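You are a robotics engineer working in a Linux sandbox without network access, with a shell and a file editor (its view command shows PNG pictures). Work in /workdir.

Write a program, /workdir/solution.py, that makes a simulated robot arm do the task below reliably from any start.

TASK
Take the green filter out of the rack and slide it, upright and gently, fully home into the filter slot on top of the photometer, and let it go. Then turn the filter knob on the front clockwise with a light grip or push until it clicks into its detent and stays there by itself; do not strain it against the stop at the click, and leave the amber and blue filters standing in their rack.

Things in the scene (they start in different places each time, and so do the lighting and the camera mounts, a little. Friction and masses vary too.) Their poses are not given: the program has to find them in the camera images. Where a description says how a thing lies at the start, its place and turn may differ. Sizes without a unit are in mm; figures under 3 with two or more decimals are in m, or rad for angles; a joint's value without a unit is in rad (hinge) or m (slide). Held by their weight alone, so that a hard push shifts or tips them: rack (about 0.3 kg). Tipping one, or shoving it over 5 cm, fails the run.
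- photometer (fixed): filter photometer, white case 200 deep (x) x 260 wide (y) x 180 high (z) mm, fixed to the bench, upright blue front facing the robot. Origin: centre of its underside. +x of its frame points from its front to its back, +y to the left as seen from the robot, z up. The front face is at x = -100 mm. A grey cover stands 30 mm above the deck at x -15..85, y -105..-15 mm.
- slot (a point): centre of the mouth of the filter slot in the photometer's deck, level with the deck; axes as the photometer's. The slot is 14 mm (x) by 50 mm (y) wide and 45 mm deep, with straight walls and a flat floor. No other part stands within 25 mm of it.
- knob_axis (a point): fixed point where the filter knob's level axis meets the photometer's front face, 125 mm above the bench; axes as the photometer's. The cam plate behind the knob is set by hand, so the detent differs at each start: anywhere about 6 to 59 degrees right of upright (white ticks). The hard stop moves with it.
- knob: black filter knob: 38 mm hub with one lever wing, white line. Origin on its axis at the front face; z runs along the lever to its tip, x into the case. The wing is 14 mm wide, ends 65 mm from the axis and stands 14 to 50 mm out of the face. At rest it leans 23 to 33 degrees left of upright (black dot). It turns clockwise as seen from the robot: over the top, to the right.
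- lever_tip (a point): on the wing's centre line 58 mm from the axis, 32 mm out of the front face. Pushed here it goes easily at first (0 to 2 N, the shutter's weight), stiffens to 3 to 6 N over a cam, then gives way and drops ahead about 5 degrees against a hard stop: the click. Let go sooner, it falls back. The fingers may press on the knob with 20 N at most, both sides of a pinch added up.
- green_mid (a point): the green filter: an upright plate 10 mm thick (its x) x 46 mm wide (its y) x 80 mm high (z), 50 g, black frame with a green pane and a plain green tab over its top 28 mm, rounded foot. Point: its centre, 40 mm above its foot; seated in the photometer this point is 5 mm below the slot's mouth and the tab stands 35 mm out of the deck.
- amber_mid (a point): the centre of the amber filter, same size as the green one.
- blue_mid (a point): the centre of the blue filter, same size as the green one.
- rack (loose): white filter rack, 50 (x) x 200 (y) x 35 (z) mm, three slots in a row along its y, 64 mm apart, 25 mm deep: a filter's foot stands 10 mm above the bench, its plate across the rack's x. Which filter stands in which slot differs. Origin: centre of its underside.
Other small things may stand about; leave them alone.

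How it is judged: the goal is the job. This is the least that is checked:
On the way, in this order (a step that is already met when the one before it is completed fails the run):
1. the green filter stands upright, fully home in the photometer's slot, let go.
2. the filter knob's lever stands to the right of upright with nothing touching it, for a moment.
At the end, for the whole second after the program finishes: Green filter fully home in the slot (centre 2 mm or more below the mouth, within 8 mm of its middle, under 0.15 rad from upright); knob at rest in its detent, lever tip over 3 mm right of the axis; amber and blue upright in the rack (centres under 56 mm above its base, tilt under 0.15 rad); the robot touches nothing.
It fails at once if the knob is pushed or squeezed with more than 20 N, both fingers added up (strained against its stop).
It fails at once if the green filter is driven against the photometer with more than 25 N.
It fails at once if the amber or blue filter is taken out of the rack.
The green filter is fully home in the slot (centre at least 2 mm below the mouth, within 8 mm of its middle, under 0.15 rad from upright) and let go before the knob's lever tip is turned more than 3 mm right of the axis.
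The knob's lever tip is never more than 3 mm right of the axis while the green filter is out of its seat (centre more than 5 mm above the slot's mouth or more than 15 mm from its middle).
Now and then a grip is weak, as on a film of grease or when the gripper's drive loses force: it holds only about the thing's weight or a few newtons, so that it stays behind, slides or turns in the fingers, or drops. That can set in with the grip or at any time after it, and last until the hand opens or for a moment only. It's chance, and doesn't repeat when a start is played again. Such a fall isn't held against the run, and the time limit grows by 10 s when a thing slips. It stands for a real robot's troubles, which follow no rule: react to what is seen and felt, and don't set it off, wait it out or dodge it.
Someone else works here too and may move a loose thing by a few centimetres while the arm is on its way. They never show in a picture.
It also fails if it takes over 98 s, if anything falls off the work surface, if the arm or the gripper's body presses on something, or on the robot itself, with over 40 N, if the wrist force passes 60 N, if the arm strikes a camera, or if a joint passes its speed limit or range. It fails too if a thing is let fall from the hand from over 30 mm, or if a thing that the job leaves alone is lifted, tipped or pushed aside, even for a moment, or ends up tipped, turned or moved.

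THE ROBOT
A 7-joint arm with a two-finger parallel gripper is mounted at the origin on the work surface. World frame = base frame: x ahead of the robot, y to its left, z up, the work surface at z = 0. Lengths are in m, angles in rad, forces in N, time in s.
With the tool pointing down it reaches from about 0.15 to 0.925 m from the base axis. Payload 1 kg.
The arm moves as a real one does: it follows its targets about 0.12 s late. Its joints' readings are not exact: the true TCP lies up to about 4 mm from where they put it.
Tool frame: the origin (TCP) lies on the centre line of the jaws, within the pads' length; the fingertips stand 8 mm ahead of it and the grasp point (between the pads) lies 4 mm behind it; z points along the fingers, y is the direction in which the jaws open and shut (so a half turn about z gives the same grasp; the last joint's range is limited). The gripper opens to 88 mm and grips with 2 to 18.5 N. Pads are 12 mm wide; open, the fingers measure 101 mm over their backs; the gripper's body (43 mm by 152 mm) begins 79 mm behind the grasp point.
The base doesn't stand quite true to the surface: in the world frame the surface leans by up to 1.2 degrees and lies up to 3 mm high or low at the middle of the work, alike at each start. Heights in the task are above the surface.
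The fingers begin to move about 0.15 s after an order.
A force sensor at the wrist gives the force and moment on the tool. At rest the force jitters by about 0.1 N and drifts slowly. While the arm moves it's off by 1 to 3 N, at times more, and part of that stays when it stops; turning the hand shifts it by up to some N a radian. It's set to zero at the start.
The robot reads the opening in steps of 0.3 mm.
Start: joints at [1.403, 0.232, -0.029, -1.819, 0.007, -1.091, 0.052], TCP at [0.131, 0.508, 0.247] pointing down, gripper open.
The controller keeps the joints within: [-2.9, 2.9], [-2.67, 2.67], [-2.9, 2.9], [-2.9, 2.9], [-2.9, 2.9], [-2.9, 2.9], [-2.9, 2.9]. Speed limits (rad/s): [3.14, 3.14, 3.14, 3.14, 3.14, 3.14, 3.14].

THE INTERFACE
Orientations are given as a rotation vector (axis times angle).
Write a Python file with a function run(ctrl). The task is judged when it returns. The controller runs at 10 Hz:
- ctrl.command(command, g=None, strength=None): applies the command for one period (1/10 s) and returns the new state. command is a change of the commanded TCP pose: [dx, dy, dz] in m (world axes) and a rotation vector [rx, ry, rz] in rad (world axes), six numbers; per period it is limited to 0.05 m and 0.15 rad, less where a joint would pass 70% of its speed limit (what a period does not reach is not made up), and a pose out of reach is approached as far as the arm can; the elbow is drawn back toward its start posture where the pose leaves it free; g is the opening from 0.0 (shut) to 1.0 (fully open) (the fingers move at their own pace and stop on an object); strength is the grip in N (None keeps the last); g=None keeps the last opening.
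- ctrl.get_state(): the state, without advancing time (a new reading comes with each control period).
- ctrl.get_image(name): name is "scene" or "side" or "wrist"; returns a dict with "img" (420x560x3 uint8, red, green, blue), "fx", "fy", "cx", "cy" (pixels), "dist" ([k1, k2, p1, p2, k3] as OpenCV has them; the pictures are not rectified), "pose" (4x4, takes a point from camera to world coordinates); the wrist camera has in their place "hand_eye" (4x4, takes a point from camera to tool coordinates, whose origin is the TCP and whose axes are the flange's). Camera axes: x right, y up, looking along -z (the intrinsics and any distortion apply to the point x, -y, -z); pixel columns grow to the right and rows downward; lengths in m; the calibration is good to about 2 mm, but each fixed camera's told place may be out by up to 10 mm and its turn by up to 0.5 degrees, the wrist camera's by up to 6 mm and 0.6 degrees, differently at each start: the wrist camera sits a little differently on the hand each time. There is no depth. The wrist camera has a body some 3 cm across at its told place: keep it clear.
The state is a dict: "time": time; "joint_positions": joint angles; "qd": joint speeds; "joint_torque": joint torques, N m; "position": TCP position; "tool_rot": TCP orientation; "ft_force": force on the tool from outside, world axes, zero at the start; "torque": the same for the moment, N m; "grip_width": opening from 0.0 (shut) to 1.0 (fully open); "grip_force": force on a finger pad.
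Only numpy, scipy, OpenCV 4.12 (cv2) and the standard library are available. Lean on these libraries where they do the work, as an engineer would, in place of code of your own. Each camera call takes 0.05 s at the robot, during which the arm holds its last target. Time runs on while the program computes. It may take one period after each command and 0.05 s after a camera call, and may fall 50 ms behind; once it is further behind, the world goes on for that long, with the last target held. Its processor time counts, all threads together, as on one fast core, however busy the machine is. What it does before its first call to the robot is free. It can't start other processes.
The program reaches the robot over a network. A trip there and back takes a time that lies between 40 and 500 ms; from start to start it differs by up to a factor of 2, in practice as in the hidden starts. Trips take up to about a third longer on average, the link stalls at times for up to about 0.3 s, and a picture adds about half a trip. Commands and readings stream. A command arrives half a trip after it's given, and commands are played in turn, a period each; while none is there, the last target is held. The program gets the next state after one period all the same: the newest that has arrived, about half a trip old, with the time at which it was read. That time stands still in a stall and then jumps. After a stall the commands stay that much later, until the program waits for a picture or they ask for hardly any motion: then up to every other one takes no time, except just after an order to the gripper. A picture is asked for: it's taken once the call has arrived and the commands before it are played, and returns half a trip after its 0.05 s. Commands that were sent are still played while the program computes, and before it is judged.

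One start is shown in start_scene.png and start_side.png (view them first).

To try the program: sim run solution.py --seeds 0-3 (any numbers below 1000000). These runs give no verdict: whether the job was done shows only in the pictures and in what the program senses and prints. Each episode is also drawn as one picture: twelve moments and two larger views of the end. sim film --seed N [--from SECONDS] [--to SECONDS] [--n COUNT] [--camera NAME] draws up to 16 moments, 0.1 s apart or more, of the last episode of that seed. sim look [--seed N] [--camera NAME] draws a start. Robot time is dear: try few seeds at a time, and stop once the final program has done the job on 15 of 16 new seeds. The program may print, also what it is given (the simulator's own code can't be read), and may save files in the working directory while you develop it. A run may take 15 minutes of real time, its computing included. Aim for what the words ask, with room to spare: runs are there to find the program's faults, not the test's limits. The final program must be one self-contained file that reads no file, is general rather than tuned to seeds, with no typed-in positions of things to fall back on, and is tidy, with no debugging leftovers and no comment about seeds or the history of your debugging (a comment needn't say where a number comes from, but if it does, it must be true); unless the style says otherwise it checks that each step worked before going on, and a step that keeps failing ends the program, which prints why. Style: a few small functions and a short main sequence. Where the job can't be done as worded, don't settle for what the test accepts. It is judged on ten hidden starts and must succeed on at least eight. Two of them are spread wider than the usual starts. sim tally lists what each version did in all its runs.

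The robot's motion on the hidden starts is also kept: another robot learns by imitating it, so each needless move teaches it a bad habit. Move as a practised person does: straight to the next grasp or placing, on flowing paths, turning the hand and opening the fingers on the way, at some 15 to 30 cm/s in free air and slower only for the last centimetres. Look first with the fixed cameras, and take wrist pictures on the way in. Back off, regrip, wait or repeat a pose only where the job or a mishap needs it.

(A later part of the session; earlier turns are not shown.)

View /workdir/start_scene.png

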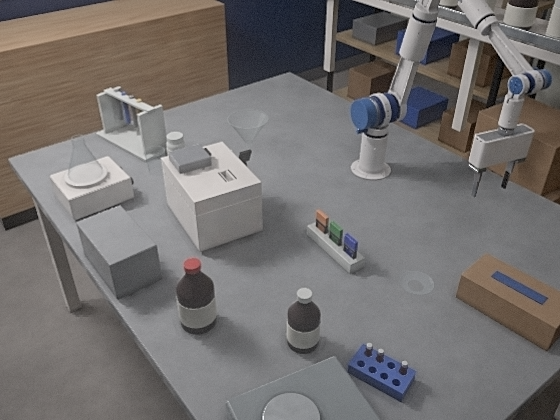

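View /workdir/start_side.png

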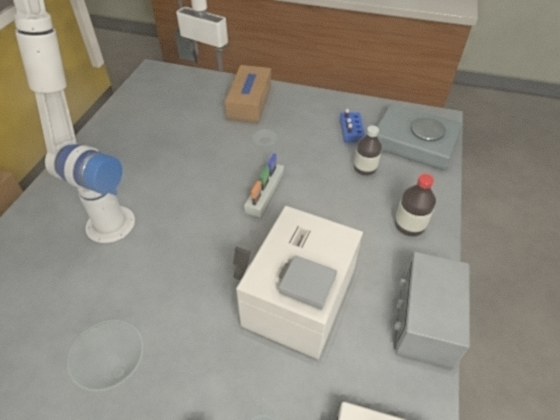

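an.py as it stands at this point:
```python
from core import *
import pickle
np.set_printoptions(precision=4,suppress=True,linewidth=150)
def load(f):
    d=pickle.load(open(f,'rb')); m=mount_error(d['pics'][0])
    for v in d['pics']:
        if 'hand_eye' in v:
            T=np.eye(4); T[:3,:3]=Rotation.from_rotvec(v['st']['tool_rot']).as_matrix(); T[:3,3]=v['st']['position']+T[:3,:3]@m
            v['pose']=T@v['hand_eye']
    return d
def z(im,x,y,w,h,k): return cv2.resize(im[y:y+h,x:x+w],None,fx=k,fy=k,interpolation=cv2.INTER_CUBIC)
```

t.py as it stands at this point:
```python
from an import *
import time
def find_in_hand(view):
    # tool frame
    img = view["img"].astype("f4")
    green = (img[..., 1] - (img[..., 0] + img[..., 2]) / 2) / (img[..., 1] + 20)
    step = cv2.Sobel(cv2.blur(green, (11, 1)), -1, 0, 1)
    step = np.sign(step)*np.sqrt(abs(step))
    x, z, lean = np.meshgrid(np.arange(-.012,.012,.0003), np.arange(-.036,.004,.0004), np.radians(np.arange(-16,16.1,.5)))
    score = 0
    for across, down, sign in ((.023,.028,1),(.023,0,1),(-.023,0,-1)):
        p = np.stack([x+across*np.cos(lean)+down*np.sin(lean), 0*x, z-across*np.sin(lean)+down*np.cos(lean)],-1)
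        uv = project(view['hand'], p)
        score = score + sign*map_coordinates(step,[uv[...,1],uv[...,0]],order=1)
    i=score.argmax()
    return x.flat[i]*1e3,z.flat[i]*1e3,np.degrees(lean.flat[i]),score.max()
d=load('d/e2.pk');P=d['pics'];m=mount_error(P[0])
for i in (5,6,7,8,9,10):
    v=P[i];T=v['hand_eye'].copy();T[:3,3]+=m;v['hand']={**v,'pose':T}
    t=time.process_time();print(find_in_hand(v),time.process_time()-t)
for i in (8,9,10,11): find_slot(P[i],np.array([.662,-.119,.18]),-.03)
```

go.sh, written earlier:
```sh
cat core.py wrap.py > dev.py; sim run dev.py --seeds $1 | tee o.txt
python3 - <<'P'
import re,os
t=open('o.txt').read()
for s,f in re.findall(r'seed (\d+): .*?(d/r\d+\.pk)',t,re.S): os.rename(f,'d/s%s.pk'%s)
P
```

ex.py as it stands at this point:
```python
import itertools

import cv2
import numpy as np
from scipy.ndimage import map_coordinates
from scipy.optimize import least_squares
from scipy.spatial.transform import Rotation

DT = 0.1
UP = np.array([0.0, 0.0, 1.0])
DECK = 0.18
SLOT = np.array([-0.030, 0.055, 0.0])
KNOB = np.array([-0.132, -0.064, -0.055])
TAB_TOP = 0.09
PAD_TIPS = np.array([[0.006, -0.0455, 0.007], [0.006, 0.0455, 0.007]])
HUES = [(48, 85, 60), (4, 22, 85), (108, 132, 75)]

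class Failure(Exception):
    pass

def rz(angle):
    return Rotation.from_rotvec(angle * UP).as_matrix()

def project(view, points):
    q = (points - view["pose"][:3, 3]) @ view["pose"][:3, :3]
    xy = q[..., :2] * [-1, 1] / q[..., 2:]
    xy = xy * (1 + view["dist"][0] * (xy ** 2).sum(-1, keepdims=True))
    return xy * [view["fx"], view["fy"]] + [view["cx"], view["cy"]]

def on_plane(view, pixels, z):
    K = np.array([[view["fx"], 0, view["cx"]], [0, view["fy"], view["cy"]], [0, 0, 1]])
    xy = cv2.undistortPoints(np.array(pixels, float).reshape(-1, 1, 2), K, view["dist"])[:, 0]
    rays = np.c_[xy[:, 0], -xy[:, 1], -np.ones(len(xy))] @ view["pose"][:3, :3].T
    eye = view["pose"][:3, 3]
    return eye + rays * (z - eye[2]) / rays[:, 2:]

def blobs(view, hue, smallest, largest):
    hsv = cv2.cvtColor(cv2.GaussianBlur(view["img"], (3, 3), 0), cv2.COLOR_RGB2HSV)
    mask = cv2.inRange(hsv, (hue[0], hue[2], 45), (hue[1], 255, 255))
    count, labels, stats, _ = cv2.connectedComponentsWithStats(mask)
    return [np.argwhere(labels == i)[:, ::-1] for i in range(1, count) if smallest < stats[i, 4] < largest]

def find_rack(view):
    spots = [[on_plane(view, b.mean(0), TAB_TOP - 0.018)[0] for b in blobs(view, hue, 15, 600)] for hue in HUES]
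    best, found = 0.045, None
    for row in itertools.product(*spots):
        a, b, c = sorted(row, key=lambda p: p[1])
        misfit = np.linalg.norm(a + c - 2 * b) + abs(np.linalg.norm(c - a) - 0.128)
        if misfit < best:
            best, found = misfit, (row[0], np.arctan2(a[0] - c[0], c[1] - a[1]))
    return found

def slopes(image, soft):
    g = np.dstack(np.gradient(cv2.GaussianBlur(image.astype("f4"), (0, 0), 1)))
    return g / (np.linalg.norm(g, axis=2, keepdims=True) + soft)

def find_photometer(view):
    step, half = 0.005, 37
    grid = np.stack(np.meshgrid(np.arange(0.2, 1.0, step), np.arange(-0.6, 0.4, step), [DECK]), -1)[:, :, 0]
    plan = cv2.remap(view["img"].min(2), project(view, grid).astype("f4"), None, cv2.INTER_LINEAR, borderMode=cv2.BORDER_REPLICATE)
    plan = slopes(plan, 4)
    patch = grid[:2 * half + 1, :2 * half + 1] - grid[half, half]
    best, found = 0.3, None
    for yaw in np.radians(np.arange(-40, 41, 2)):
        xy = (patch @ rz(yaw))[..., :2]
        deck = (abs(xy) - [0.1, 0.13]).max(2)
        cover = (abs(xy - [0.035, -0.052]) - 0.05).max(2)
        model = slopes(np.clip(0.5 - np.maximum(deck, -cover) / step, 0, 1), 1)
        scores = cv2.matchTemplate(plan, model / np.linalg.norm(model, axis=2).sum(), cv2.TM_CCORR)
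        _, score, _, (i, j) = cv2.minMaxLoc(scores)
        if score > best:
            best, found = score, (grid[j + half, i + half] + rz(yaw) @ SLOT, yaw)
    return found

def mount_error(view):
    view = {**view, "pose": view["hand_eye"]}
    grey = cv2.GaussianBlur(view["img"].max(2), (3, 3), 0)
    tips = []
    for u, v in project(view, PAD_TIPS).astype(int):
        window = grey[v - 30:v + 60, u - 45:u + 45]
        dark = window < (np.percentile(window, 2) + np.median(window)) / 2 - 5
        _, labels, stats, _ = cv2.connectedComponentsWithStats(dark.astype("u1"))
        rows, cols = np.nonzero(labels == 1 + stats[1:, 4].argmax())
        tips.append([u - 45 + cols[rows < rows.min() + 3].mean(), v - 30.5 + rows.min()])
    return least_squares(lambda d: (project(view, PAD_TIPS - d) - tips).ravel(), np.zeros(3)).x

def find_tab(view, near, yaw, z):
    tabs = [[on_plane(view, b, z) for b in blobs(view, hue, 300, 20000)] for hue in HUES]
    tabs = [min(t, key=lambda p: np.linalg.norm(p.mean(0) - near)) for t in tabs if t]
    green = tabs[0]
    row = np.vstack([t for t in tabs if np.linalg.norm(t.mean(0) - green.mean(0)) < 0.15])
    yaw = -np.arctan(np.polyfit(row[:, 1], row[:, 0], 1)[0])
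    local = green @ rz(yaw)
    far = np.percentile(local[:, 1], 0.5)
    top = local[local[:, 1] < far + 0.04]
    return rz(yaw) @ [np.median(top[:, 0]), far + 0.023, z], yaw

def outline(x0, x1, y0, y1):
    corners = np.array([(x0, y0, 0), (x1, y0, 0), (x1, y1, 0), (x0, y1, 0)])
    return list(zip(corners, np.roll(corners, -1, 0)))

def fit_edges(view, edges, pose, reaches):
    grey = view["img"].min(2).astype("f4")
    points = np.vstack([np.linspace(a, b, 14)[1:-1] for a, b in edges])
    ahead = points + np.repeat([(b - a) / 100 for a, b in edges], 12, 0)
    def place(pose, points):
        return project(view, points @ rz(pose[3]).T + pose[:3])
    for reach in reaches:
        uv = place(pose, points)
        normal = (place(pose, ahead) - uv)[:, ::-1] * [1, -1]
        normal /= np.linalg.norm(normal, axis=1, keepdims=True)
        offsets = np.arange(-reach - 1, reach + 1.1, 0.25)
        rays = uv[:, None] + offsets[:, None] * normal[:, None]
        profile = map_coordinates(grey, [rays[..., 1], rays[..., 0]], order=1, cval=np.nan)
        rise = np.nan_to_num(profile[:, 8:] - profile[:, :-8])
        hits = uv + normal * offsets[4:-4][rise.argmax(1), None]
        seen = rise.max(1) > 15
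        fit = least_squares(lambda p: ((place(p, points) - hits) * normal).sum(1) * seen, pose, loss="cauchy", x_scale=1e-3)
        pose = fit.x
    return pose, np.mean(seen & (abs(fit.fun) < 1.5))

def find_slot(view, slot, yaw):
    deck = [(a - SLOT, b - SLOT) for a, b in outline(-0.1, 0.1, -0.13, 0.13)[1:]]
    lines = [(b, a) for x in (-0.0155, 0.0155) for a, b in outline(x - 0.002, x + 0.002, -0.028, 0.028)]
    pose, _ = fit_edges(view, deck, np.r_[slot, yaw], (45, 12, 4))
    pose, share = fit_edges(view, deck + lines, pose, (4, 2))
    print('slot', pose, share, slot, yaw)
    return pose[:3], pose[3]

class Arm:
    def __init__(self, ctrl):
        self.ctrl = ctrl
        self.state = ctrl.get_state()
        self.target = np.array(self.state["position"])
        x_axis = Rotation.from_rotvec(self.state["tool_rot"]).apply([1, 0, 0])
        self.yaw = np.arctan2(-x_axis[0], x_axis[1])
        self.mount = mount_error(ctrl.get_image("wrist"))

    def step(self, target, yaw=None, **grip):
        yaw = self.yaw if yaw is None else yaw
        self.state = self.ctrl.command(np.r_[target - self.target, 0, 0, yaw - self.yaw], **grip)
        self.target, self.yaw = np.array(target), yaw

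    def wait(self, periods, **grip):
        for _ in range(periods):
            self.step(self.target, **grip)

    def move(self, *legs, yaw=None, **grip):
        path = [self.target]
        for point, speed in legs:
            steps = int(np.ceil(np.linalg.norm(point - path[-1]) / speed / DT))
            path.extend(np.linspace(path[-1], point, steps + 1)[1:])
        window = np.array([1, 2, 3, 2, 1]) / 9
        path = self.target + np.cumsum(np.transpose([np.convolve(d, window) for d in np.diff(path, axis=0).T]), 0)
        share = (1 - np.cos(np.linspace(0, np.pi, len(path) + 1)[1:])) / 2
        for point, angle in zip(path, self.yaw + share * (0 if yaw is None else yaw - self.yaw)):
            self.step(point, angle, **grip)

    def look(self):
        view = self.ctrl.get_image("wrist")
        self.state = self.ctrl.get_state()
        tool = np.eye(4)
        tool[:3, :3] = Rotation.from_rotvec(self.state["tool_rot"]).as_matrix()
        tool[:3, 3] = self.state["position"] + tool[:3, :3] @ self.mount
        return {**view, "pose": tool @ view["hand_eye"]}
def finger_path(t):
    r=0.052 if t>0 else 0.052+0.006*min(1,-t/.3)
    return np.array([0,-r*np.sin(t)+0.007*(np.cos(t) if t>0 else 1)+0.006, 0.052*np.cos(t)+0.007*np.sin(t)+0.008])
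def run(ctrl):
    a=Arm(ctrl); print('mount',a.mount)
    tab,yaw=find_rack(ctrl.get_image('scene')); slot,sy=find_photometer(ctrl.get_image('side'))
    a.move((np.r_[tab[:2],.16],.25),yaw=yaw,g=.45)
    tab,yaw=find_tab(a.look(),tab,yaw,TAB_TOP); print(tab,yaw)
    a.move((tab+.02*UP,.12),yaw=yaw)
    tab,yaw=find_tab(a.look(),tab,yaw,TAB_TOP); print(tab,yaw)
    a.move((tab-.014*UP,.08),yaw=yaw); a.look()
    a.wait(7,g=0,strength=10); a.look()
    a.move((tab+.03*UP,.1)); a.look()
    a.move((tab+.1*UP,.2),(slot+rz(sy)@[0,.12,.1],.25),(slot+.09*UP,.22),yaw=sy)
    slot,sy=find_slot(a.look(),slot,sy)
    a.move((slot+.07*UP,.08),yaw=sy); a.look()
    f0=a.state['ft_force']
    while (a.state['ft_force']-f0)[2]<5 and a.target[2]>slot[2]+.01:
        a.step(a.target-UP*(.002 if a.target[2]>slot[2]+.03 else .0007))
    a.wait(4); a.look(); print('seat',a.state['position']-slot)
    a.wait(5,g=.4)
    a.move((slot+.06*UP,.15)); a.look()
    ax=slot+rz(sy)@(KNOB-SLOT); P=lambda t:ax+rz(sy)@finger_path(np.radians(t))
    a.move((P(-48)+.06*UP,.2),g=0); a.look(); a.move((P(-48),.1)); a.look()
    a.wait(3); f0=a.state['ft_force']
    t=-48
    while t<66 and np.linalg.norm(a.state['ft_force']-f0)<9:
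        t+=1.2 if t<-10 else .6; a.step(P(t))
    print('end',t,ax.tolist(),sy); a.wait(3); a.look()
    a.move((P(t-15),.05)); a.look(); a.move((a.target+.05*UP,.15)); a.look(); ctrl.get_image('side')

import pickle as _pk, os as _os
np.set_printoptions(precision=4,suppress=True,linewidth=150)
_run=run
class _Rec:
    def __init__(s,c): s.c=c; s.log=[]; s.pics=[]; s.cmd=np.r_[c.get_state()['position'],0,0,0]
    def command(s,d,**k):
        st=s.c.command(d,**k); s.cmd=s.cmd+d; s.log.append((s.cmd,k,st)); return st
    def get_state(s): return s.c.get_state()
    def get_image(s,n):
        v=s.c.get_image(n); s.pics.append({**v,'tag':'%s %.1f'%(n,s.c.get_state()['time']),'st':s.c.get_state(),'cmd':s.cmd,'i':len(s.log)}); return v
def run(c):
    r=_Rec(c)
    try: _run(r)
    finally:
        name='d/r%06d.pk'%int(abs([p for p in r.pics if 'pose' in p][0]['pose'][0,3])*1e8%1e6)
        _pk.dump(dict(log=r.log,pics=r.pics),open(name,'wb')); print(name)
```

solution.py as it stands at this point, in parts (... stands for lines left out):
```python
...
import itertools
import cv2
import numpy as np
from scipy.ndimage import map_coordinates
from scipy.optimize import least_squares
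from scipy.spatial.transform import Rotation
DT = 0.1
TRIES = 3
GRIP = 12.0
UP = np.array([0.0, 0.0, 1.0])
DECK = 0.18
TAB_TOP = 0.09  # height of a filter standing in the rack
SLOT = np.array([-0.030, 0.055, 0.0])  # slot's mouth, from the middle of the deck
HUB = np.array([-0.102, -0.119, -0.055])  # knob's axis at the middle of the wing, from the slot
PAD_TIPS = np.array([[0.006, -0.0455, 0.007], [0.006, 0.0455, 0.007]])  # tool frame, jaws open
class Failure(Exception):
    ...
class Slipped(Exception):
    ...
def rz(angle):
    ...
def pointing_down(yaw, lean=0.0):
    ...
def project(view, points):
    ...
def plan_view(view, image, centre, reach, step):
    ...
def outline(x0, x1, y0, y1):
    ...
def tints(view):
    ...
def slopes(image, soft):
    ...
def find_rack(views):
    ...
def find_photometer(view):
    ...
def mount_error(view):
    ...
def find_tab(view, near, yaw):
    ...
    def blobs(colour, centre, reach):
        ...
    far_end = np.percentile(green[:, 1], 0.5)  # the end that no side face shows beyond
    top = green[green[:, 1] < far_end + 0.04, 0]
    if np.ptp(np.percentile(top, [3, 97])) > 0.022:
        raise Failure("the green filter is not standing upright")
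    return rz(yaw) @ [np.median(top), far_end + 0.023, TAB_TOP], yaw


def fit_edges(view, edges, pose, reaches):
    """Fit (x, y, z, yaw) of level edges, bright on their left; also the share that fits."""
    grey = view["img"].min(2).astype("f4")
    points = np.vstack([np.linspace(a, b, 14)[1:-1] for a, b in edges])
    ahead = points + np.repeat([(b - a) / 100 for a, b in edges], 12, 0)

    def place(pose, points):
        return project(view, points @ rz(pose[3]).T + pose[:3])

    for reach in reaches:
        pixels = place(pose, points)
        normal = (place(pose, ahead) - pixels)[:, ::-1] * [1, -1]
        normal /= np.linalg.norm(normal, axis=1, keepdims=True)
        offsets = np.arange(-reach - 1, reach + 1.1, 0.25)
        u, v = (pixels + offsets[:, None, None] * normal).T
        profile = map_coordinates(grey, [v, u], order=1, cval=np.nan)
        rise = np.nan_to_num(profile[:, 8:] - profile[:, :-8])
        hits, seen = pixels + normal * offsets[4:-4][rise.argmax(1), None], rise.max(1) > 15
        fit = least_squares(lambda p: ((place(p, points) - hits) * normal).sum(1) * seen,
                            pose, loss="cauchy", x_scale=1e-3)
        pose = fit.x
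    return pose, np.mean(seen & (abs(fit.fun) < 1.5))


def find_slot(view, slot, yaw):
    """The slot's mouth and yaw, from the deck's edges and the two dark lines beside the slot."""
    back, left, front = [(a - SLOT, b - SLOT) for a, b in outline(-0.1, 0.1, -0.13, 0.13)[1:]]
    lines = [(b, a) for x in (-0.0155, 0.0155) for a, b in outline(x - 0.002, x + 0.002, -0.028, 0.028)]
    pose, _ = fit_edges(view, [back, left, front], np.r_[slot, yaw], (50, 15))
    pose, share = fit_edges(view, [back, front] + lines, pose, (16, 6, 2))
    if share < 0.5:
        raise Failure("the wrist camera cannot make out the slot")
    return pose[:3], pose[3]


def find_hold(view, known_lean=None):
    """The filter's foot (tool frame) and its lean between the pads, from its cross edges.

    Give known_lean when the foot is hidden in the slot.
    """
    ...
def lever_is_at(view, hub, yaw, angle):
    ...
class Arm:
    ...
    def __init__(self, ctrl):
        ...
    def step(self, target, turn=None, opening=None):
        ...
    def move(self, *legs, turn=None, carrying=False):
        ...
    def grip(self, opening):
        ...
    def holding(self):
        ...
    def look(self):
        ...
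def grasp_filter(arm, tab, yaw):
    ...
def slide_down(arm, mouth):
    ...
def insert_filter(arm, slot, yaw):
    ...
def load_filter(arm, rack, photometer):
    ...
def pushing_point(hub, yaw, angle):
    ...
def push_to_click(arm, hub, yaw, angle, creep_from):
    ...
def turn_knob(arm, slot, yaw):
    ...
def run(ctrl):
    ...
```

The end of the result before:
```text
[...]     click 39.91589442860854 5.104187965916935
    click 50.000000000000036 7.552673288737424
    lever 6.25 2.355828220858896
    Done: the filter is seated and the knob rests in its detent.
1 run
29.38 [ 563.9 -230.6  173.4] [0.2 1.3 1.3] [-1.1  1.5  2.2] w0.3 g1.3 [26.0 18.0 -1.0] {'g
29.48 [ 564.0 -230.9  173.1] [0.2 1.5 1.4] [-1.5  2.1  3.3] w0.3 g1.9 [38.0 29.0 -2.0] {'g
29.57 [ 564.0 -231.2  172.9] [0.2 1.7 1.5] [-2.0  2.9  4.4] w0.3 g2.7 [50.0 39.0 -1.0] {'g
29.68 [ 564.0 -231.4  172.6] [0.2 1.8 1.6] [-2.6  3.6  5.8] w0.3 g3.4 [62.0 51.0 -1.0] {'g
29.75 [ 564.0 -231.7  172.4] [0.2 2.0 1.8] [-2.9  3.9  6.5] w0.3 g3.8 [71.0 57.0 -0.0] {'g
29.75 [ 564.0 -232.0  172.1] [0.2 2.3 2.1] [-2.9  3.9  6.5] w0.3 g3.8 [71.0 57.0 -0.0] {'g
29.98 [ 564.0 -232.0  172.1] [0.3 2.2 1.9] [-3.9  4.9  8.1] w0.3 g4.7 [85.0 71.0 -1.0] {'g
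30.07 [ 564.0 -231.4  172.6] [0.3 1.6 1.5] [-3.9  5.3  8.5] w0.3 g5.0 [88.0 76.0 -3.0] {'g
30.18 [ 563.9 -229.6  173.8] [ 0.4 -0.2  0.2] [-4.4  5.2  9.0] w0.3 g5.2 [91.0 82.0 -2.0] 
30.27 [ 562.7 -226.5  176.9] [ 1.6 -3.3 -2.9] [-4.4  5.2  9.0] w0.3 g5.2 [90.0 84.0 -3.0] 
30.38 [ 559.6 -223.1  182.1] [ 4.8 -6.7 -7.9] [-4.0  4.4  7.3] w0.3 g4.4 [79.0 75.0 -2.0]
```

```bash
cd /workdir; grep -n 'DBG\|print' solution.py; wc -l solution.py; sim run solution.py --seeds 100-115 | tee final.txt | grep -v printed; sim tally | tail -5
```

```text
348:            print("The filter slipped out of the fingers.")
396:        print("Done: the filter is seated and the knob rests in its detent.")
398:        print(f"Stopped: {reason}.")
398 solution.py
seed 100: ran (21.85 s, 0.17 s of it while the program computed)
  peaks (forces smoothed over 0.04 s; joint_speed as a share of its limit): {'wrist_N': 5.22, 'joint_speed': 0.25}
    Done: the filter is seated and the knob rests in its detent.
seed 101: ran (10.22 s, 0.28 s of it while the program computed)
  peaks (forces smoothed over 0.04 s; joint_speed as a share of its limit): {'wrist_N': 2.43, 'joint_speed': 0.29}
    Stopped: the wrist camera cannot make out the slot.
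seed 102: ran (21.42 s, 0.23 s of it while the program computed)
  peaks (forces smoothed over 0.04 s; joint_speed as a share of its limit): {'wrist_N': 8.05, 'joint_speed': 0.34}
    Done: the filter is seated and the knob rests in its detent.
seed 103: ran (22.24 s, 0.19 s of it while the program computed)
  peaks (forces smoothed over 0.04 s; joint_speed as a share of its limit): {'wrist_N': 5.08, 'joint_speed': 0.26}
    Done: the filter is seated and the knob rests in its detent.
seed 104: ran (20.75 s, 0.23 s of it while the program computed)
  peaks (forces smoothed over 0.04 s; joint_speed as a share of its limit): {'wrist_N': 6.88, 'joint_speed': 0.25}
    Done: the filter is seated and the knob rests in its detent.
seed 105: ran (21.47 s, 0.38 s of it while the program computed)
  peaks (forces smoothed over 0.04 s; joint_speed as a share of its limit): {'wrist_N': 7.44, 'joint_speed': 0.25}
    Done: the filter is seated and the knob rests in its detent.
seed 106: ran (22.54 s, 0.22 s of it while the program computed)
  peaks (forces smoothed over 0.04 s; joint_speed as a share of its limit): {'wrist_N': 5.33, 'joint_speed': 0.23}
    Done: the filter is seated and the knob rests in its detent.
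seed 107: ran (20.92 s, 0.15 s of it while the program computed)
  peaks (forces smoothed over 0.04 s; joint_speed as a share of its limit): {'wrist_N': 6.09, 'joint_speed': 0.19}
    Done: the filter is seated and the knob rests in its detent.
seed 108: ran (25.93 s, 0.17 s of it while the program computed)
  peaks (forces smoothed over 0.04 s; joint_speed as a share of its limit): {'wrist_N': 6.68, 'joint_speed': 0.24}
    The filter slipped out of the fingers.
    Done: the filter is seated and the knob rests in its detent.
seed 109: ran (20.55 s, 0.22 s of it while the program computed)
  peaks (forces smoothed over 0.04 s; joint_speed as a share of its limit): {'wrist_N': 8.09, 'joint_speed': 0.31}
    Done: the filter is seated and the knob rests in its detent.
seed 110: ran (21.55 s, 0.33 s of it while the program computed)
  peaks (forces smoothed over 0.04 s; joint_speed as a share of its limit): {'wrist_N': 5.68, 'joint_speed': 0.28}
    Done: the filter is seated and the knob rests in its detent.
seed 111: ran (19.42 s, 0.13 s of it while the program computed)
  peaks (forces smoothed over 0.04 s; joint_speed as a share of its limit): {'wrist_N': 8.06, 'joint_speed': 0.3}
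    Done: the filter is seated and the knob rests in its detent.
seed 112: ran (20.06 s, 0.12 s of it while the program computed)
  peaks (forces smoothed over 0.04 s; joint_speed as a share of its limit): {'wrist_N': 5.43, 'joint_speed': 0.19}
    Done: the filter is seated and the knob rests in its detent.
seed 113: ran (19.2 s, 0.06 s of it while the program computed)
  peaks (forces smoothed over 0.04 s; joint_speed as a share of its limit): {'wrist_N': 5.33, 'joint_speed': 0.23}
    Done: the filter is seated and the knob rests in its detent.
seed 114: ran (19.73 s, 0.08 s of it while the program computed)
  peaks (forces smoothed over 0.04 s; joint_speed as a share of its limit): {'wrist_N': 7.67, 'joint_speed': 0.22}
    Done: the filter is seated and the knob rests in its detent.
seed 115: ran (20.18 s, 0.34 s of it while the program computed)
  peaks (forces smoothed over 0.04 s; joint_speed as a share of its limit): {'wrist_N': 7.23, 'joint_speed': 0.19}
    Done: the filter is seated and the knob rests in its detent.
seed 100 drawn, picture: /workdir/pics/film_51_100.png
seed 101 drawn, picture: /workdir/pics/film_51_101.png
seed 102 drawn, picture: /workdir/pics/film_51_102.png
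seed 103 drawn, picture: /workdir/pics/film_51_103.png
seed 104 drawn, picture: /workdir/pics/film_51_104.png
seed 105 drawn, picture: /workdir/pics/film_51_105.png
seed 106 drawn, picture: /workdir/pics/film_51_106.png
seed 107 drawn, picture: /workdir/pics/film_51_107.png
seed 108 drawn, picture: /workdir/pics/film_51_108.png
seed 109 drawn, picture: /workdir/pics/film_51_109.png
seed 110 drawn, picture: /workdir/pics/film_51_110.png
seed 111 drawn, picture: /workdir/pics/film_51_111.png
seed 112 drawn, picture: /workdir/pics/film_51_112.png
seed 113 drawn, picture: /workdir/pics/film_51_113.png
seed 114 drawn, picture: /workdir/pics/film_51_114.png
seed 115 drawn, picture: /workdir/pics/film_51_115.png
16 run
version 7, dev.py: 12 runs, on seeds 20-31; peak wrist force 11 N, highest fall 0 mm, largest shift of a thing to be left alone 2 mm
version 8, dev.py: 1 runs, on seeds 30; peak wrist force 9 N, highest fall 0 mm, largest shift of a thing to be left alone 1 mm
version 9, dev.py: 1 runs, on seeds 26; peak wrist force 4 N, highest fall 20 mm, largest shift of a thing to be left alone 1 mm
version 10, dev.py: 1 runs, on seeds 26; peak wrist force 11 N, highest fall 21 mm, largest shift of a thing to be left alone 1 mm
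version 11, solution.py as it stands: 16 runs, on seeds 100-115; peak wrist force 8 N, highest fall 0 mm, largest shift of a thing to be left alone 1 mm
```

```bash
cd /workdir; python3 -c "
import cv2,numpy as np
ims=[cv2.putText(cv2.resize(cv2.imread('pics/film_51_%d.png'%s)[675:],(660,248)),str(s),(5,40),0,.8,(0,0,255),2) for s in range(100,116) if s!=101]
cv2.imwrite('m2.png',np.vstack([np.hstack(ims[i:i+3]) for i in range(0,15,3)]))"
```

View /workdir/m2.png

View /workdir/pics/film_51_101.png

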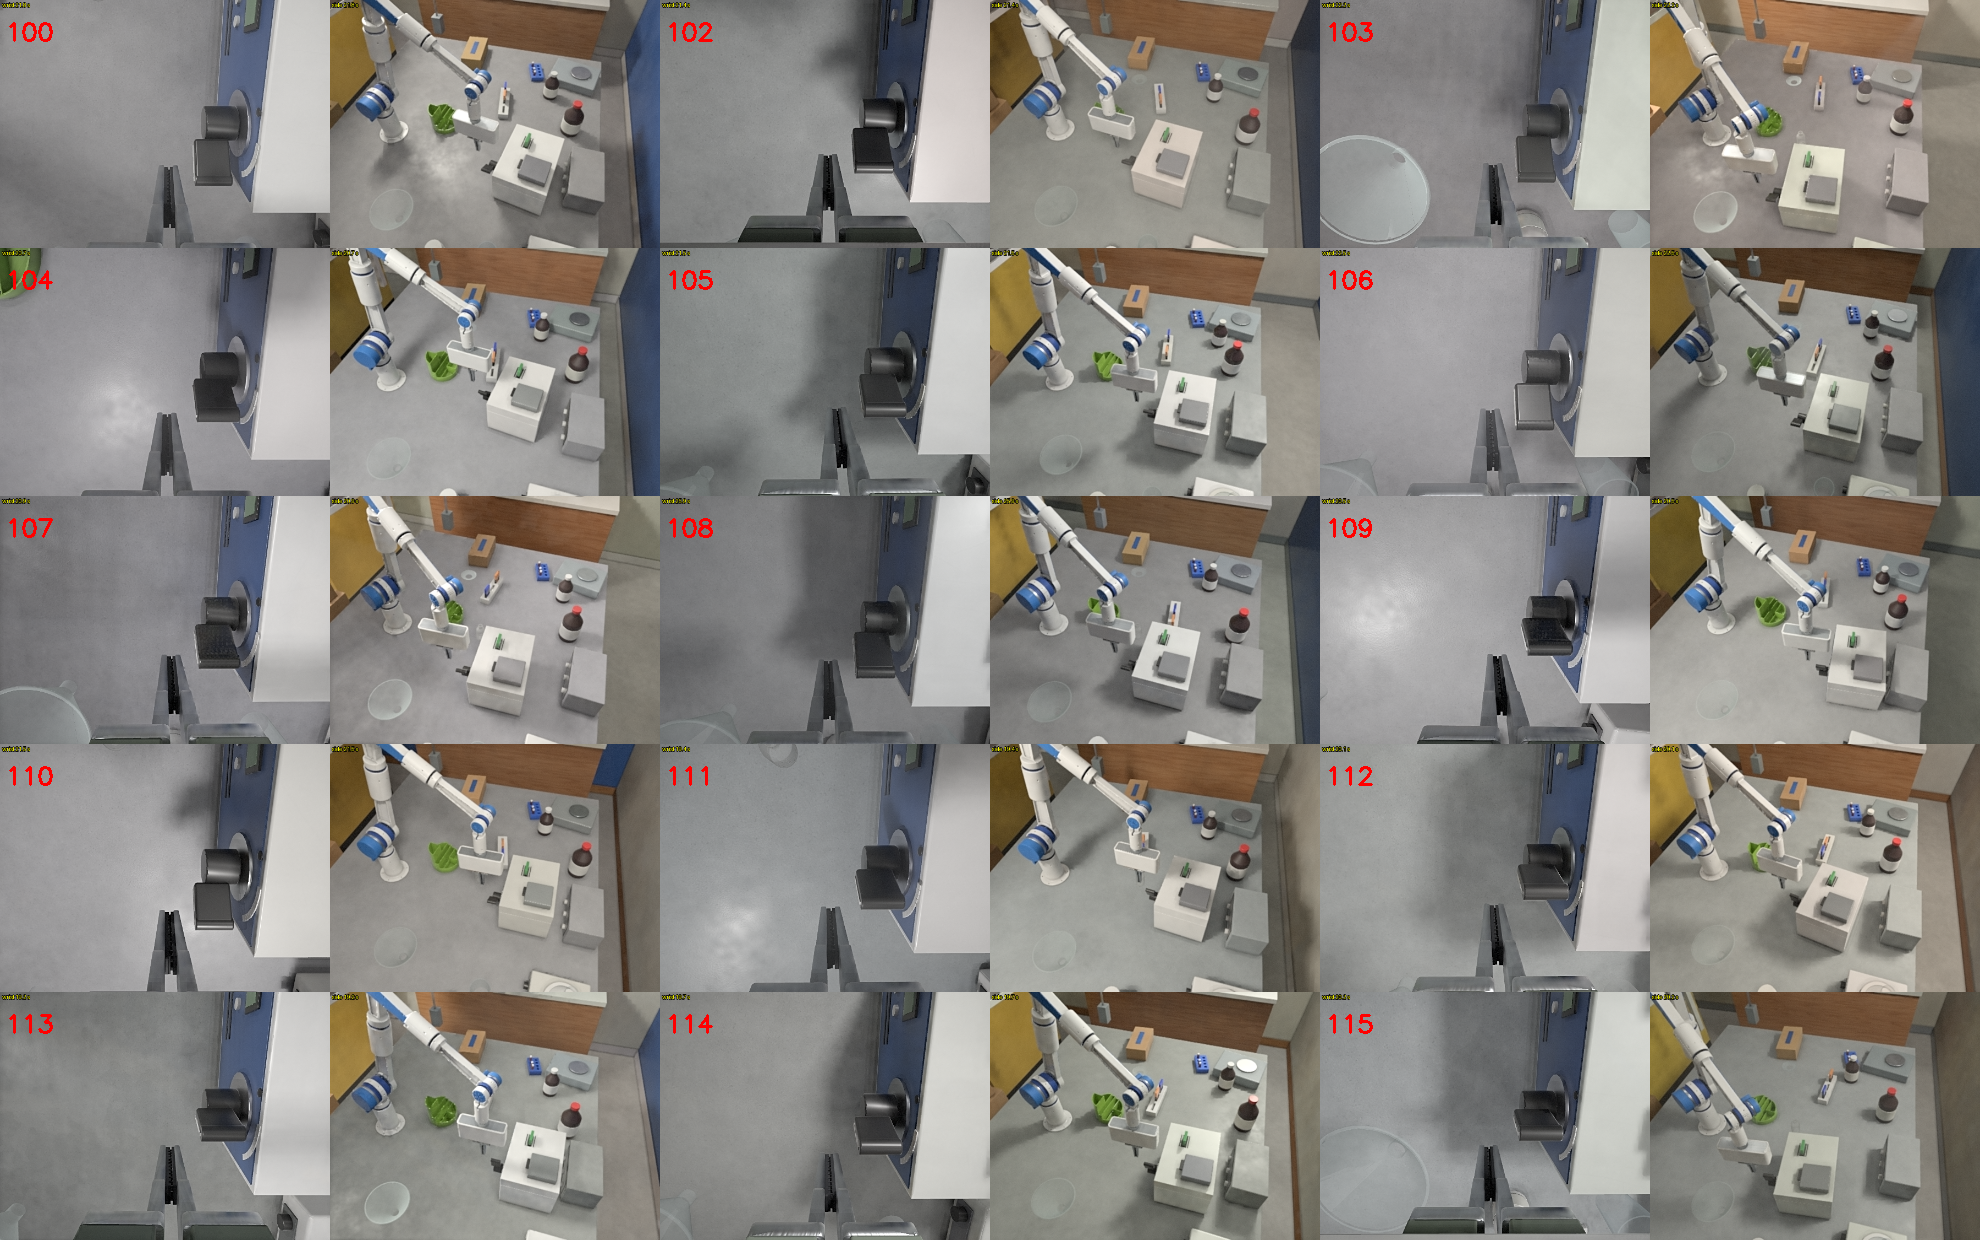

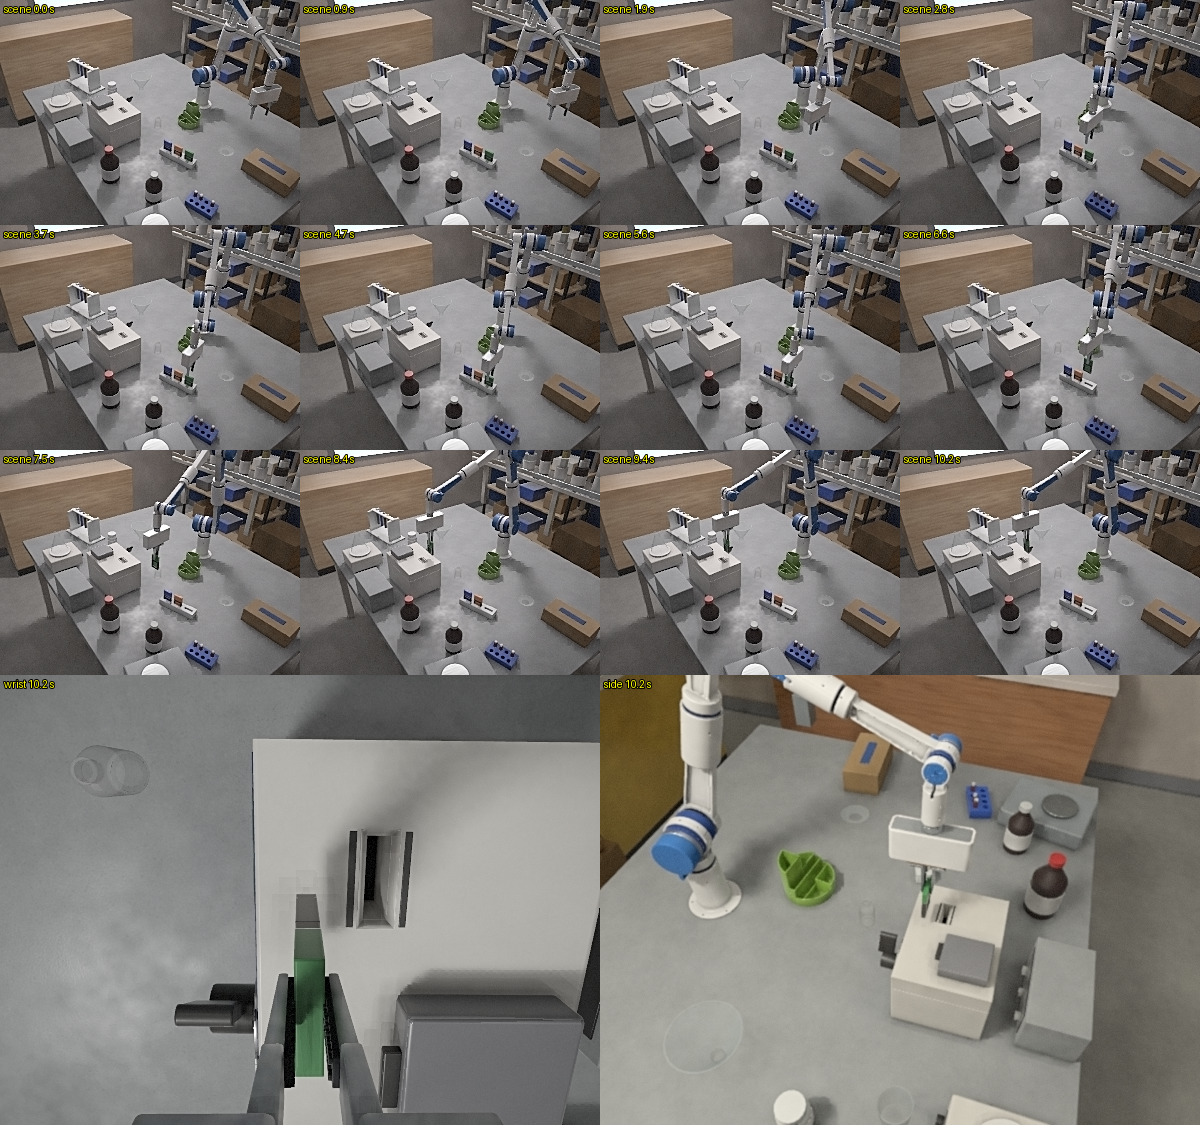

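```bash
cd /workdir; cp good.py old.py; python3 - <<'E'
s=open('good.py').read()
def r(a,b):
    global s
    assert a in s,a
    s=s.replace(a,b)
r('''def fit_edges(view, edges, pose, reaches):
    """Fit (x, y, z, yaw) of level edges, bright on their left; also the share that fits."""''','''def fit_edges(view, edges, pose, reaches, free=(1, 1, 1, 1)):
    """Fit the free ones of (x, y, z, yaw) to level edges; also the share of them that fits."""''')
r('''        fit = least_squares(lambda p: ((place(p, points) - hits) * normal).sum(1) * seen,
                            pose, loss="cauchy", x_scale=1e-3)
        pose = fit.x
''','''        fit = least_squares(lambda d: ((place(pose + d * free, points) - hits) * normal).sum(1) * seen,
                            np.zeros(4), loss="cauchy", x_scale=1e-3)
        pose = pose + fit.x * free
''')
r("[back, left, front], np.r_[slot, yaw], (50, 15))","[left, front], np.r_[slot, yaw], (50, 15), free=(1, 1, 0, 1))")
open('good.py','w').write(s); open('core.py','w').write(s)
E
cat > t.py <<'E'
import io,contextlib,core,old
from an import *
rng=np.random.default_rng(0)
res={'old':[],'new':[]};same=[]
with contextlib.redirect_stdout(io.StringIO()):
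  for i in [0,1,2,3,5,6,7,9,12]+list(range(20,32)):
    d=load('d/s%d.pk'%i)['pics']; v=d[7] if i==27 else d[5]; c=find_photometer(d[1])
    ref=old.find_slot(v,*c); same.append(np.abs(core.find_slot(v,*c)[0]-ref[0]).max()*1e3)
    for k in range(12):
        w={**v,'img':v['img'][:,:(560,520,480)[k%3]]}
        g=np.r_[ref[0][:2]+rng.uniform(-.02,.02,2),.18+rng.uniform(-.004,.004)],ref[1]+rng.uniform(-.04,.04)
        for n,m in(('old',old),('new',core)):
            try: e=np.abs(m.find_slot(w,*g)[0]-ref[0])*1e3
            except m.Failure: e=np.full(3,np.nan)
            res[n].append(np.r_[i,k,e])
print(np.round(same,2))
for n,r in res.items():
    r=np.array(r); bad=~(r[:,2:4].max(1)<1); print(n,len(r),'refused',np.isnan(r[:,2]).sum(),'off>1mm',(r[:,2:4].max(1)>=1).sum(),np.nanpercentile(r[:,2:],95,axis=0))
print(r[bad].round(1))
E
python3 t.py
```

```text
[0.02 0.03 0.01 0.01 0.02 0.03 0.01 0.11 0.08 0.14 0.02 0.08 0.01 0.04 0.04 0.02 0.02 0.04 0.18 0.05 0.01]
old 252 refused 90 off>1mm 0 [0.0515 0.2443 0.8381]
new 252 refused 27 off>1mm 0 [0.0586 0.2459 0.8079]
[[ 2.  6. nan nan nan]
 [ 2. 10. nan nan nan]
 [ 5.  7. nan nan nan]
 [ 7.  5. nan nan nan]
 [ 7.  7. nan nan nan]
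 [ 9.  0. nan nan nan]
 [ 9.  8. nan nan nan]
 [12.  0. nan nan nan]
 [12.  1. nan nan nan]
 [12.  7. nan nan nan]
 [20.  6. nan nan nan]
 [20.  7. nan nan nan]
 [21.  7. nan nan nan]
 [22.  3. nan nan nan]
 [22.  7. nan nan nan]
 [23. 10. nan nan nan]
 [24.  1. nan nan nan]
 [24.  9. nan nan nan]
 [25.  0. nan nan nan]
 [25.  4. nan nan nan]
 [25.  7. nan nan nan]
 [25. 10. nan nan nan]
 [26.  4. nan nan nan]
 [28.  3. nan nan nan]
 [28.  9. nan nan nan]
 [29.  9. nan nan nan]
 [31.  5. nan nan nan]]
```

```bash
cd /workdir; python3 - <<'E'
s=open('old.py').read()
i=s.index('def find_slot'); j=s.index("    print('slot'")
s=s[:i]+'''def find_slot(view, slot, yaw):
    """The slot's mouth and yaw, from the two dark lines beside it and the deck's edges."""
    grid, plan = plan_view(view, view["img"].min(2), slot, 0.08, 0.001)
    half = 40
    x, y, _ = abs((grid[:2 * half + 1, :2 * half + 1] - grid[half, half]) @ rz(yaw)).transpose(2, 0, 1)
    model = slopes((abs(x - 0.0155) > 0.002) | (y > 0.028), 1)
    i, j = cv2.minMaxLoc(cv2.matchTemplate(slopes(plan, 8), model, cv2.TM_CCORR))[3]
    back, _, front = [(a - SLOT, b - SLOT) for a, b in outline(-0.1, 0.1, -0.13, 0.13)[1:]]
    lines = [(b, a) for x in (-0.0155, 0.0155) for a, b in outline(x - 0.002, x + 0.002, -0.028, 0.028)]
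    pose, share = fit_edges(view, [back, front] + lines, np.r_[grid[j + half, i + half], yaw], (6, 6, 2))
'''+s[j:]
s=s.replace("level edges, bright on their left; also","level dark-to-bright edges; also")
open('good.py','w').write(s); open('core.py','w').write(s)
E
sed -i 's/uniform(-.02,.02,2)/uniform(-.03,.03,2)/;s/uniform(-.04,.04)/uniform(-.06,.06)/;s/uniform(-.004,.004)/uniform(-.006,.006)/' t.py; python3 t.py
```

```text
[0.05 0.02 0.09 0.06 0.02 0.06 0.01 0.05 0.02 0.01 0.13 0.04 0.01 0.01 0.06 0.04 0.03 0.03 0.01 0.02 0.2 ]
old 252 refused 102 off>1mm 1 [0.0551 0.2674 0.8608]
new 252 refused 0 off>1mm 0 [0.0576 0.2403 0.7975]
[]
```

```bash
cd /workdir; grep -v '# DBG' good.py > solution.py; sim run solution.py --seeds 101 | grep -v 'printed\|drawn'; sim run solution.py --seeds 200-215 | tee final.txt | grep -v 'printed\|drawn'; sim tally | tail -2; python3 -c "
import cv2,numpy as np,re
F=re.findall(r'seed (\d+) drawn, picture: (\S+)',open('final.txt').read())
ims=[cv2.putText(cv2.resize(cv2.imread(f)[675:],(660,248)),s,(5,40),0,.8,(0,0,255),2) for s,f in F]
ims+=[ims[0]*0]*2
cv2.imwrite('m2.png',np.vstack([np.hstack(ims[i:i+3]) for i in range(0,18,3)]))"
```

View /workdir/m2.png

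```text
seed 101: ran (20.55 s, 0.21 s of it while the program computed)
  peaks (forces smoothed over 0.04 s; joint_speed as a share of its limit): {'wrist_N': 5.95, 'joint_speed': 0.29}
    Done: the filter is seated and the knob rests in its detent.
1 run
seed 200: ran (20.8 s, 0.25 s of it while the program computed)
  peaks (forces smoothed over 0.04 s; joint_speed as a share of its limit): {'wrist_N': 5.68, 'joint_speed': 0.17}
    Done: the filter is seated and the knob rests in its detent.
seed 201: ran (20.97 s, 0.17 s of it while the program computed)
  peaks (forces smoothed over 0.04 s; joint_speed as a share of its limit): {'wrist_N': 6.37, 'joint_speed': 0.22}
    Done: the filter is seated and the knob rests in its detent.
seed 202: ran (20.33 s, 0.17 s of it while the program computed)
  peaks (forces smoothed over 0.04 s; joint_speed as a share of its limit): {'wrist_N': 6.29, 'joint_speed': 0.28}
    Done: the filter is seated and the knob rests in its detent.
seed 203: ran (21.13 s, 0.3 s of it while the program computed)
  peaks (forces smoothed over 0.04 s; joint_speed as a share of its limit): {'wrist_N': 5.88, 'joint_speed': 0.22}
    Done: the filter is seated and the knob rests in its detent.
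seed 204: ran (19.4 s, 0.16 s of it while the program computed)
  peaks (forces smoothed over 0.04 s; joint_speed as a share of its limit): {'wrist_N': 5.92, 'joint_speed': 0.31}
    Done: the filter is seated and the knob rests in its detent.
seed 205: ran (25.82 s, 0.27 s of it while the program computed)
  peaks (forces smoothed over 0.04 s; joint_speed as a share of its limit): {'wrist_N': 5.95, 'joint_speed': 0.22}
    The filter slipped out of the fingers.
    Done: the filter is seated and the knob rests in its detent.
seed 206: ran (21.54 s, 0.32 s of it while the program computed)
  peaks (forces smoothed over 0.04 s; joint_speed as a share of its limit): {'wrist_N': 5.75, 'joint_speed': 0.24}
    Done: the filter is seated and the knob rests in its detent.
seed 207: ran (21.42 s, 0.39 s of it while the program computed)
  peaks (forces smoothed over 0.04 s; joint_speed as a share of its limit): {'wrist_N': 5.64, 'joint_speed': 0.23}
    Done: the filter is seated and the knob rests in its detent.
seed 208: ran (23.02 s, 0.18 s of it while the program computed)
  peaks (forces smoothed over 0.04 s; joint_speed as a share of its limit): {'wrist_N': 5.38, 'joint_speed': 0.18}
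    Done: the filter is seated and the knob rests in its detent.
seed 209: ran (20.02 s, 0.16 s of it while the program computed)
  peaks (forces smoothed over 0.04 s; joint_speed as a share of its limit): {'wrist_N': 5.95, 'joint_speed': 0.19}
    Done: the filter is seated and the knob rests in its detent.
seed 210: ran (20.5 s, 0.12 s of it while the program computed)
  peaks (forces smoothed over 0.04 s; joint_speed as a share of its limit): {'wrist_N': 5.58, 'joint_speed': 0.2}
    Done: the filter is seated and the knob rests in its detent.
seed 211: ran (20.19 s, 0.17 s of it while the program computed)
  peaks (forces smoothed over 0.04 s; joint_speed as a share of its limit): {'wrist_N': 6.29, 'joint_speed': 0.17}
    Done: the filter is seated and the knob rests in its detent.
seed 212: ran (20.46 s, 0.21 s of it while the program computed)
  peaks (forces smoothed over 0.04 s; joint_speed as a share of its limit): {'wrist_N': 6.28, 'joint_speed': 0.18}
    Done: the filter is seated and the knob rests in its detent.
seed 213: ran (21.62 s, 0.28 s of it while the program computed)
  peaks (forces smoothed over 0.04 s; joint_speed as a share of its limit): {'wrist_N': 6.91, 'joint_speed': 0.21}
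    Done: the filter is seated and the knob rests in its detent.
seed 214: ran (21.68 s, 0.17 s of it while the program computed)
  peaks (forces smoothed over 0.04 s; joint_speed as a share of its limit): {'wrist_N': 6.22, 'joint_speed': 0.32}
    Done: the filter is seated and the knob rests in its detent.
seed 215: ran (20.83 s, 0.12 s of it while the program computed)
  peaks (forces smoothed over 0.04 s; joint_speed as a share of its limit): {'wrist_N': 5.65, 'joint_speed': 0.28}
    Done: the filter is seated and the knob rests in its detent.
16 run
version 11, solution.py: 16 runs, on seeds 100-115; peak wrist force 8 N, highest fall 0 mm, largest shift of a thing to be left alone 1 mm
version 12, solution.py as it stands: 17 runs, on seeds 101,200-215; peak wrist force 7 N, highest fall 0 mm, largest shift of a thing to be left alone 2 mm
```

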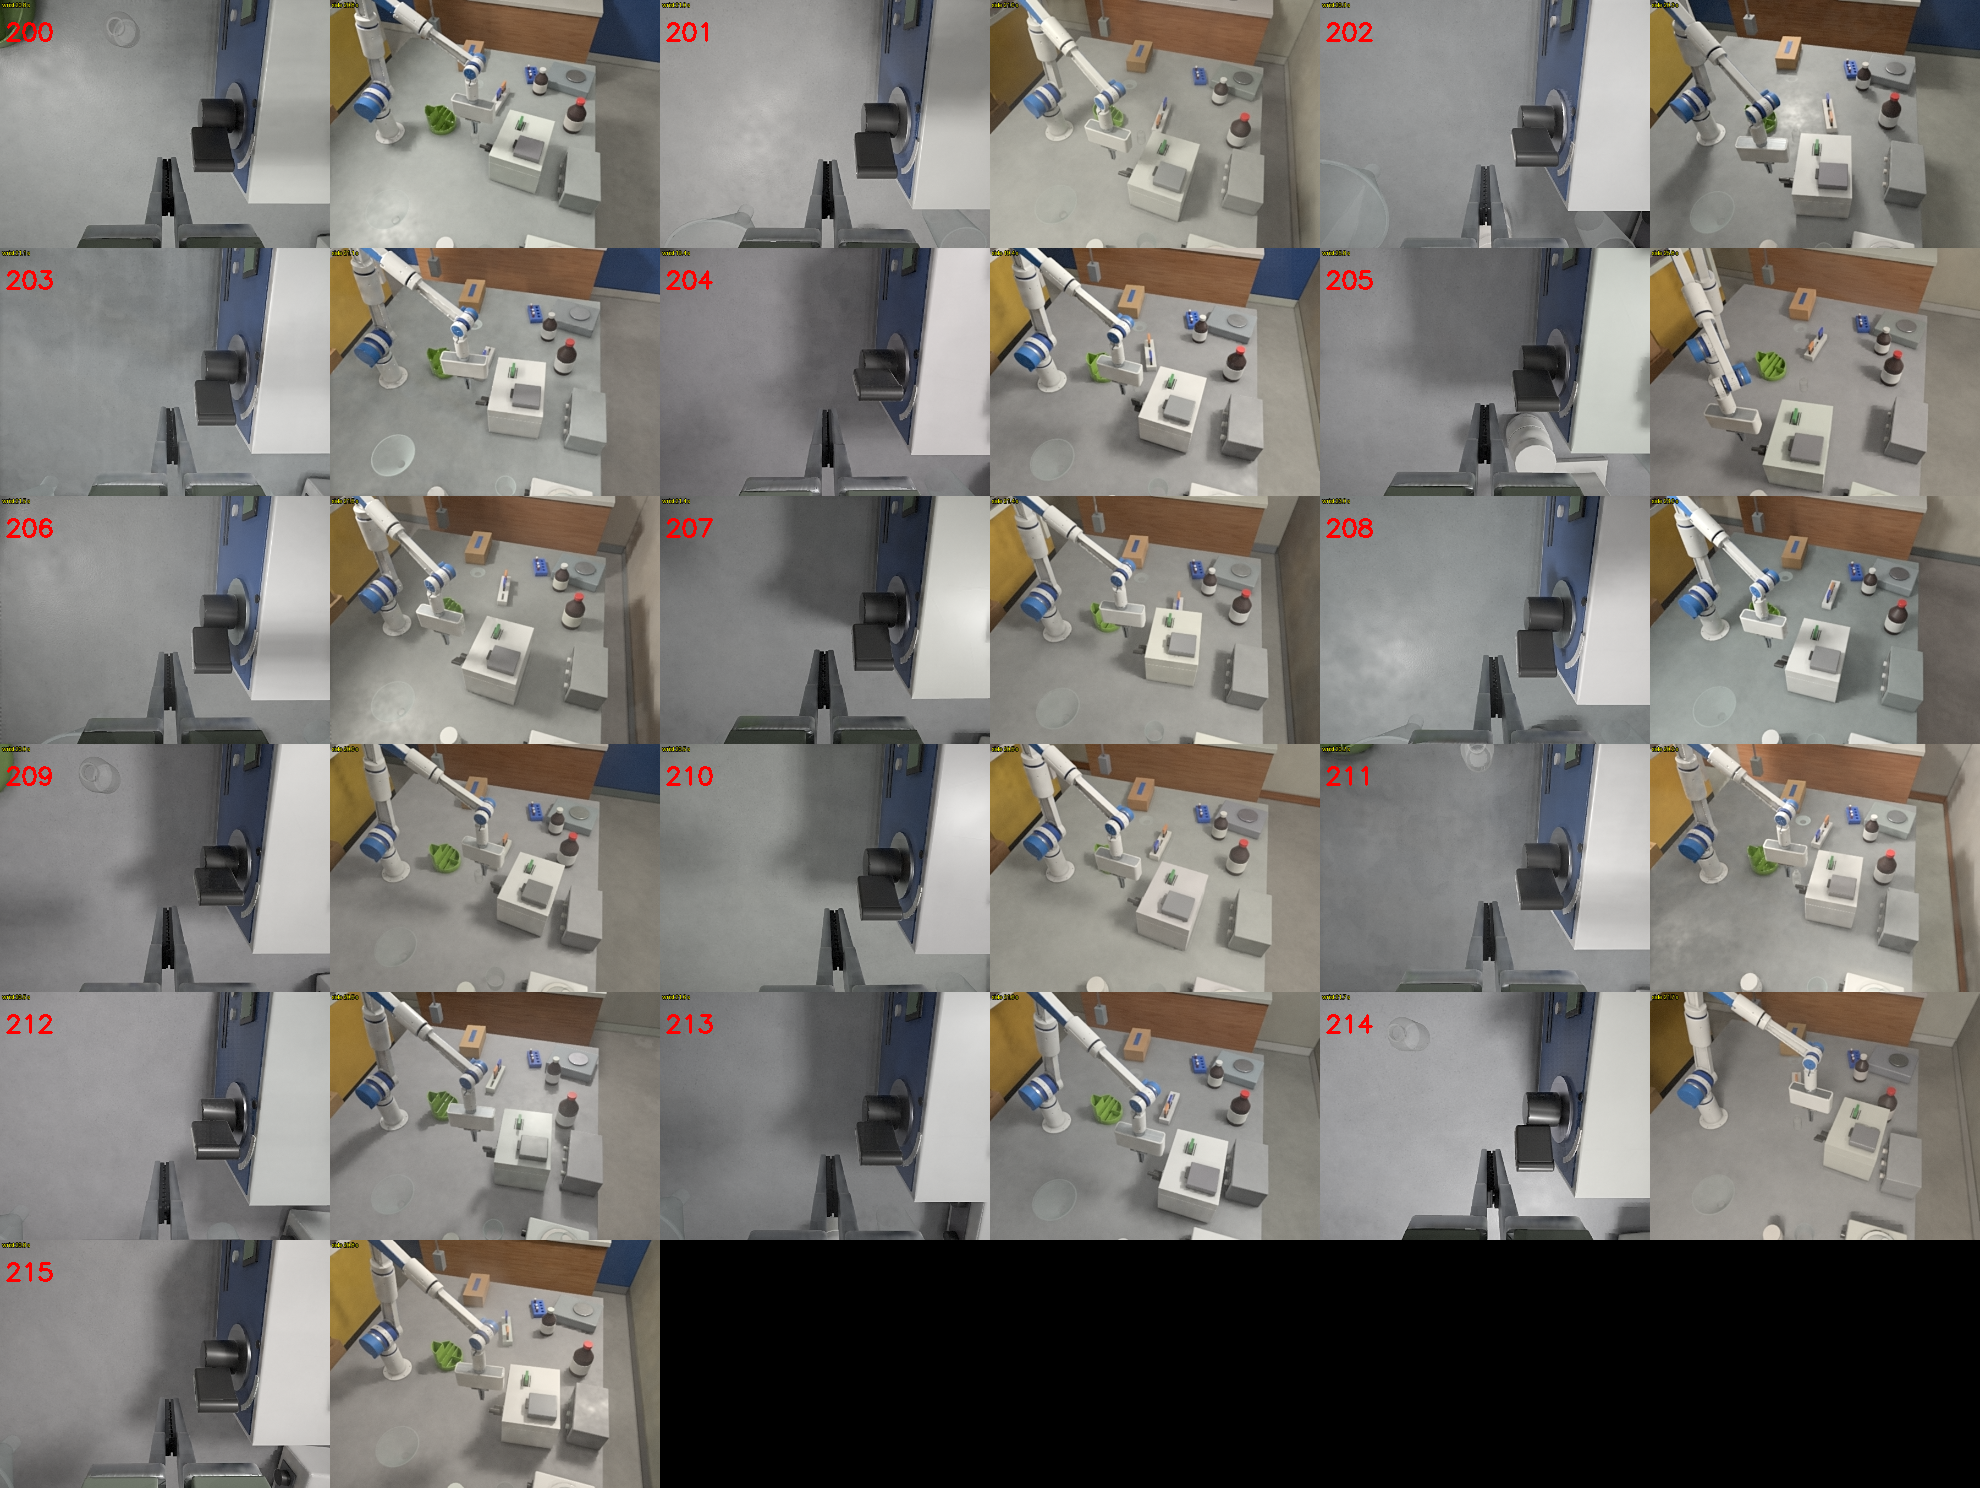

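```bash
cd /workdir; mkdir -p dev && mv an.py core.py dev.py ex*.py good.py old.py lib.py probe.py show.py t.py tr.py wrap.py go.sh o.txt final.txt m?.png d dev/; rm -rf __pycache__; grep -niE 'dbg|seed|open\(|pickle' solution.py; grep -n '^import\|^from' solution.py; wc -l solution.py; ls; sim tally | tail -1
```

```text
6:import itertools
8:import cv2
9:import numpy as np
10:from scipy.ndimage import map_coordinates
11:from scipy.optimize import least_squares
12:from scipy.spatial.transform import Rotation
402 solution.py
dev
pics
solution.py
start_scene.png
start_side.png
version 12, solution.py as it stands: 17 runs, on seeds 101,200-215; peak wrist force 7 N, highest fall 0 mm, largest shift of a thing to be left alone 2 mm
```

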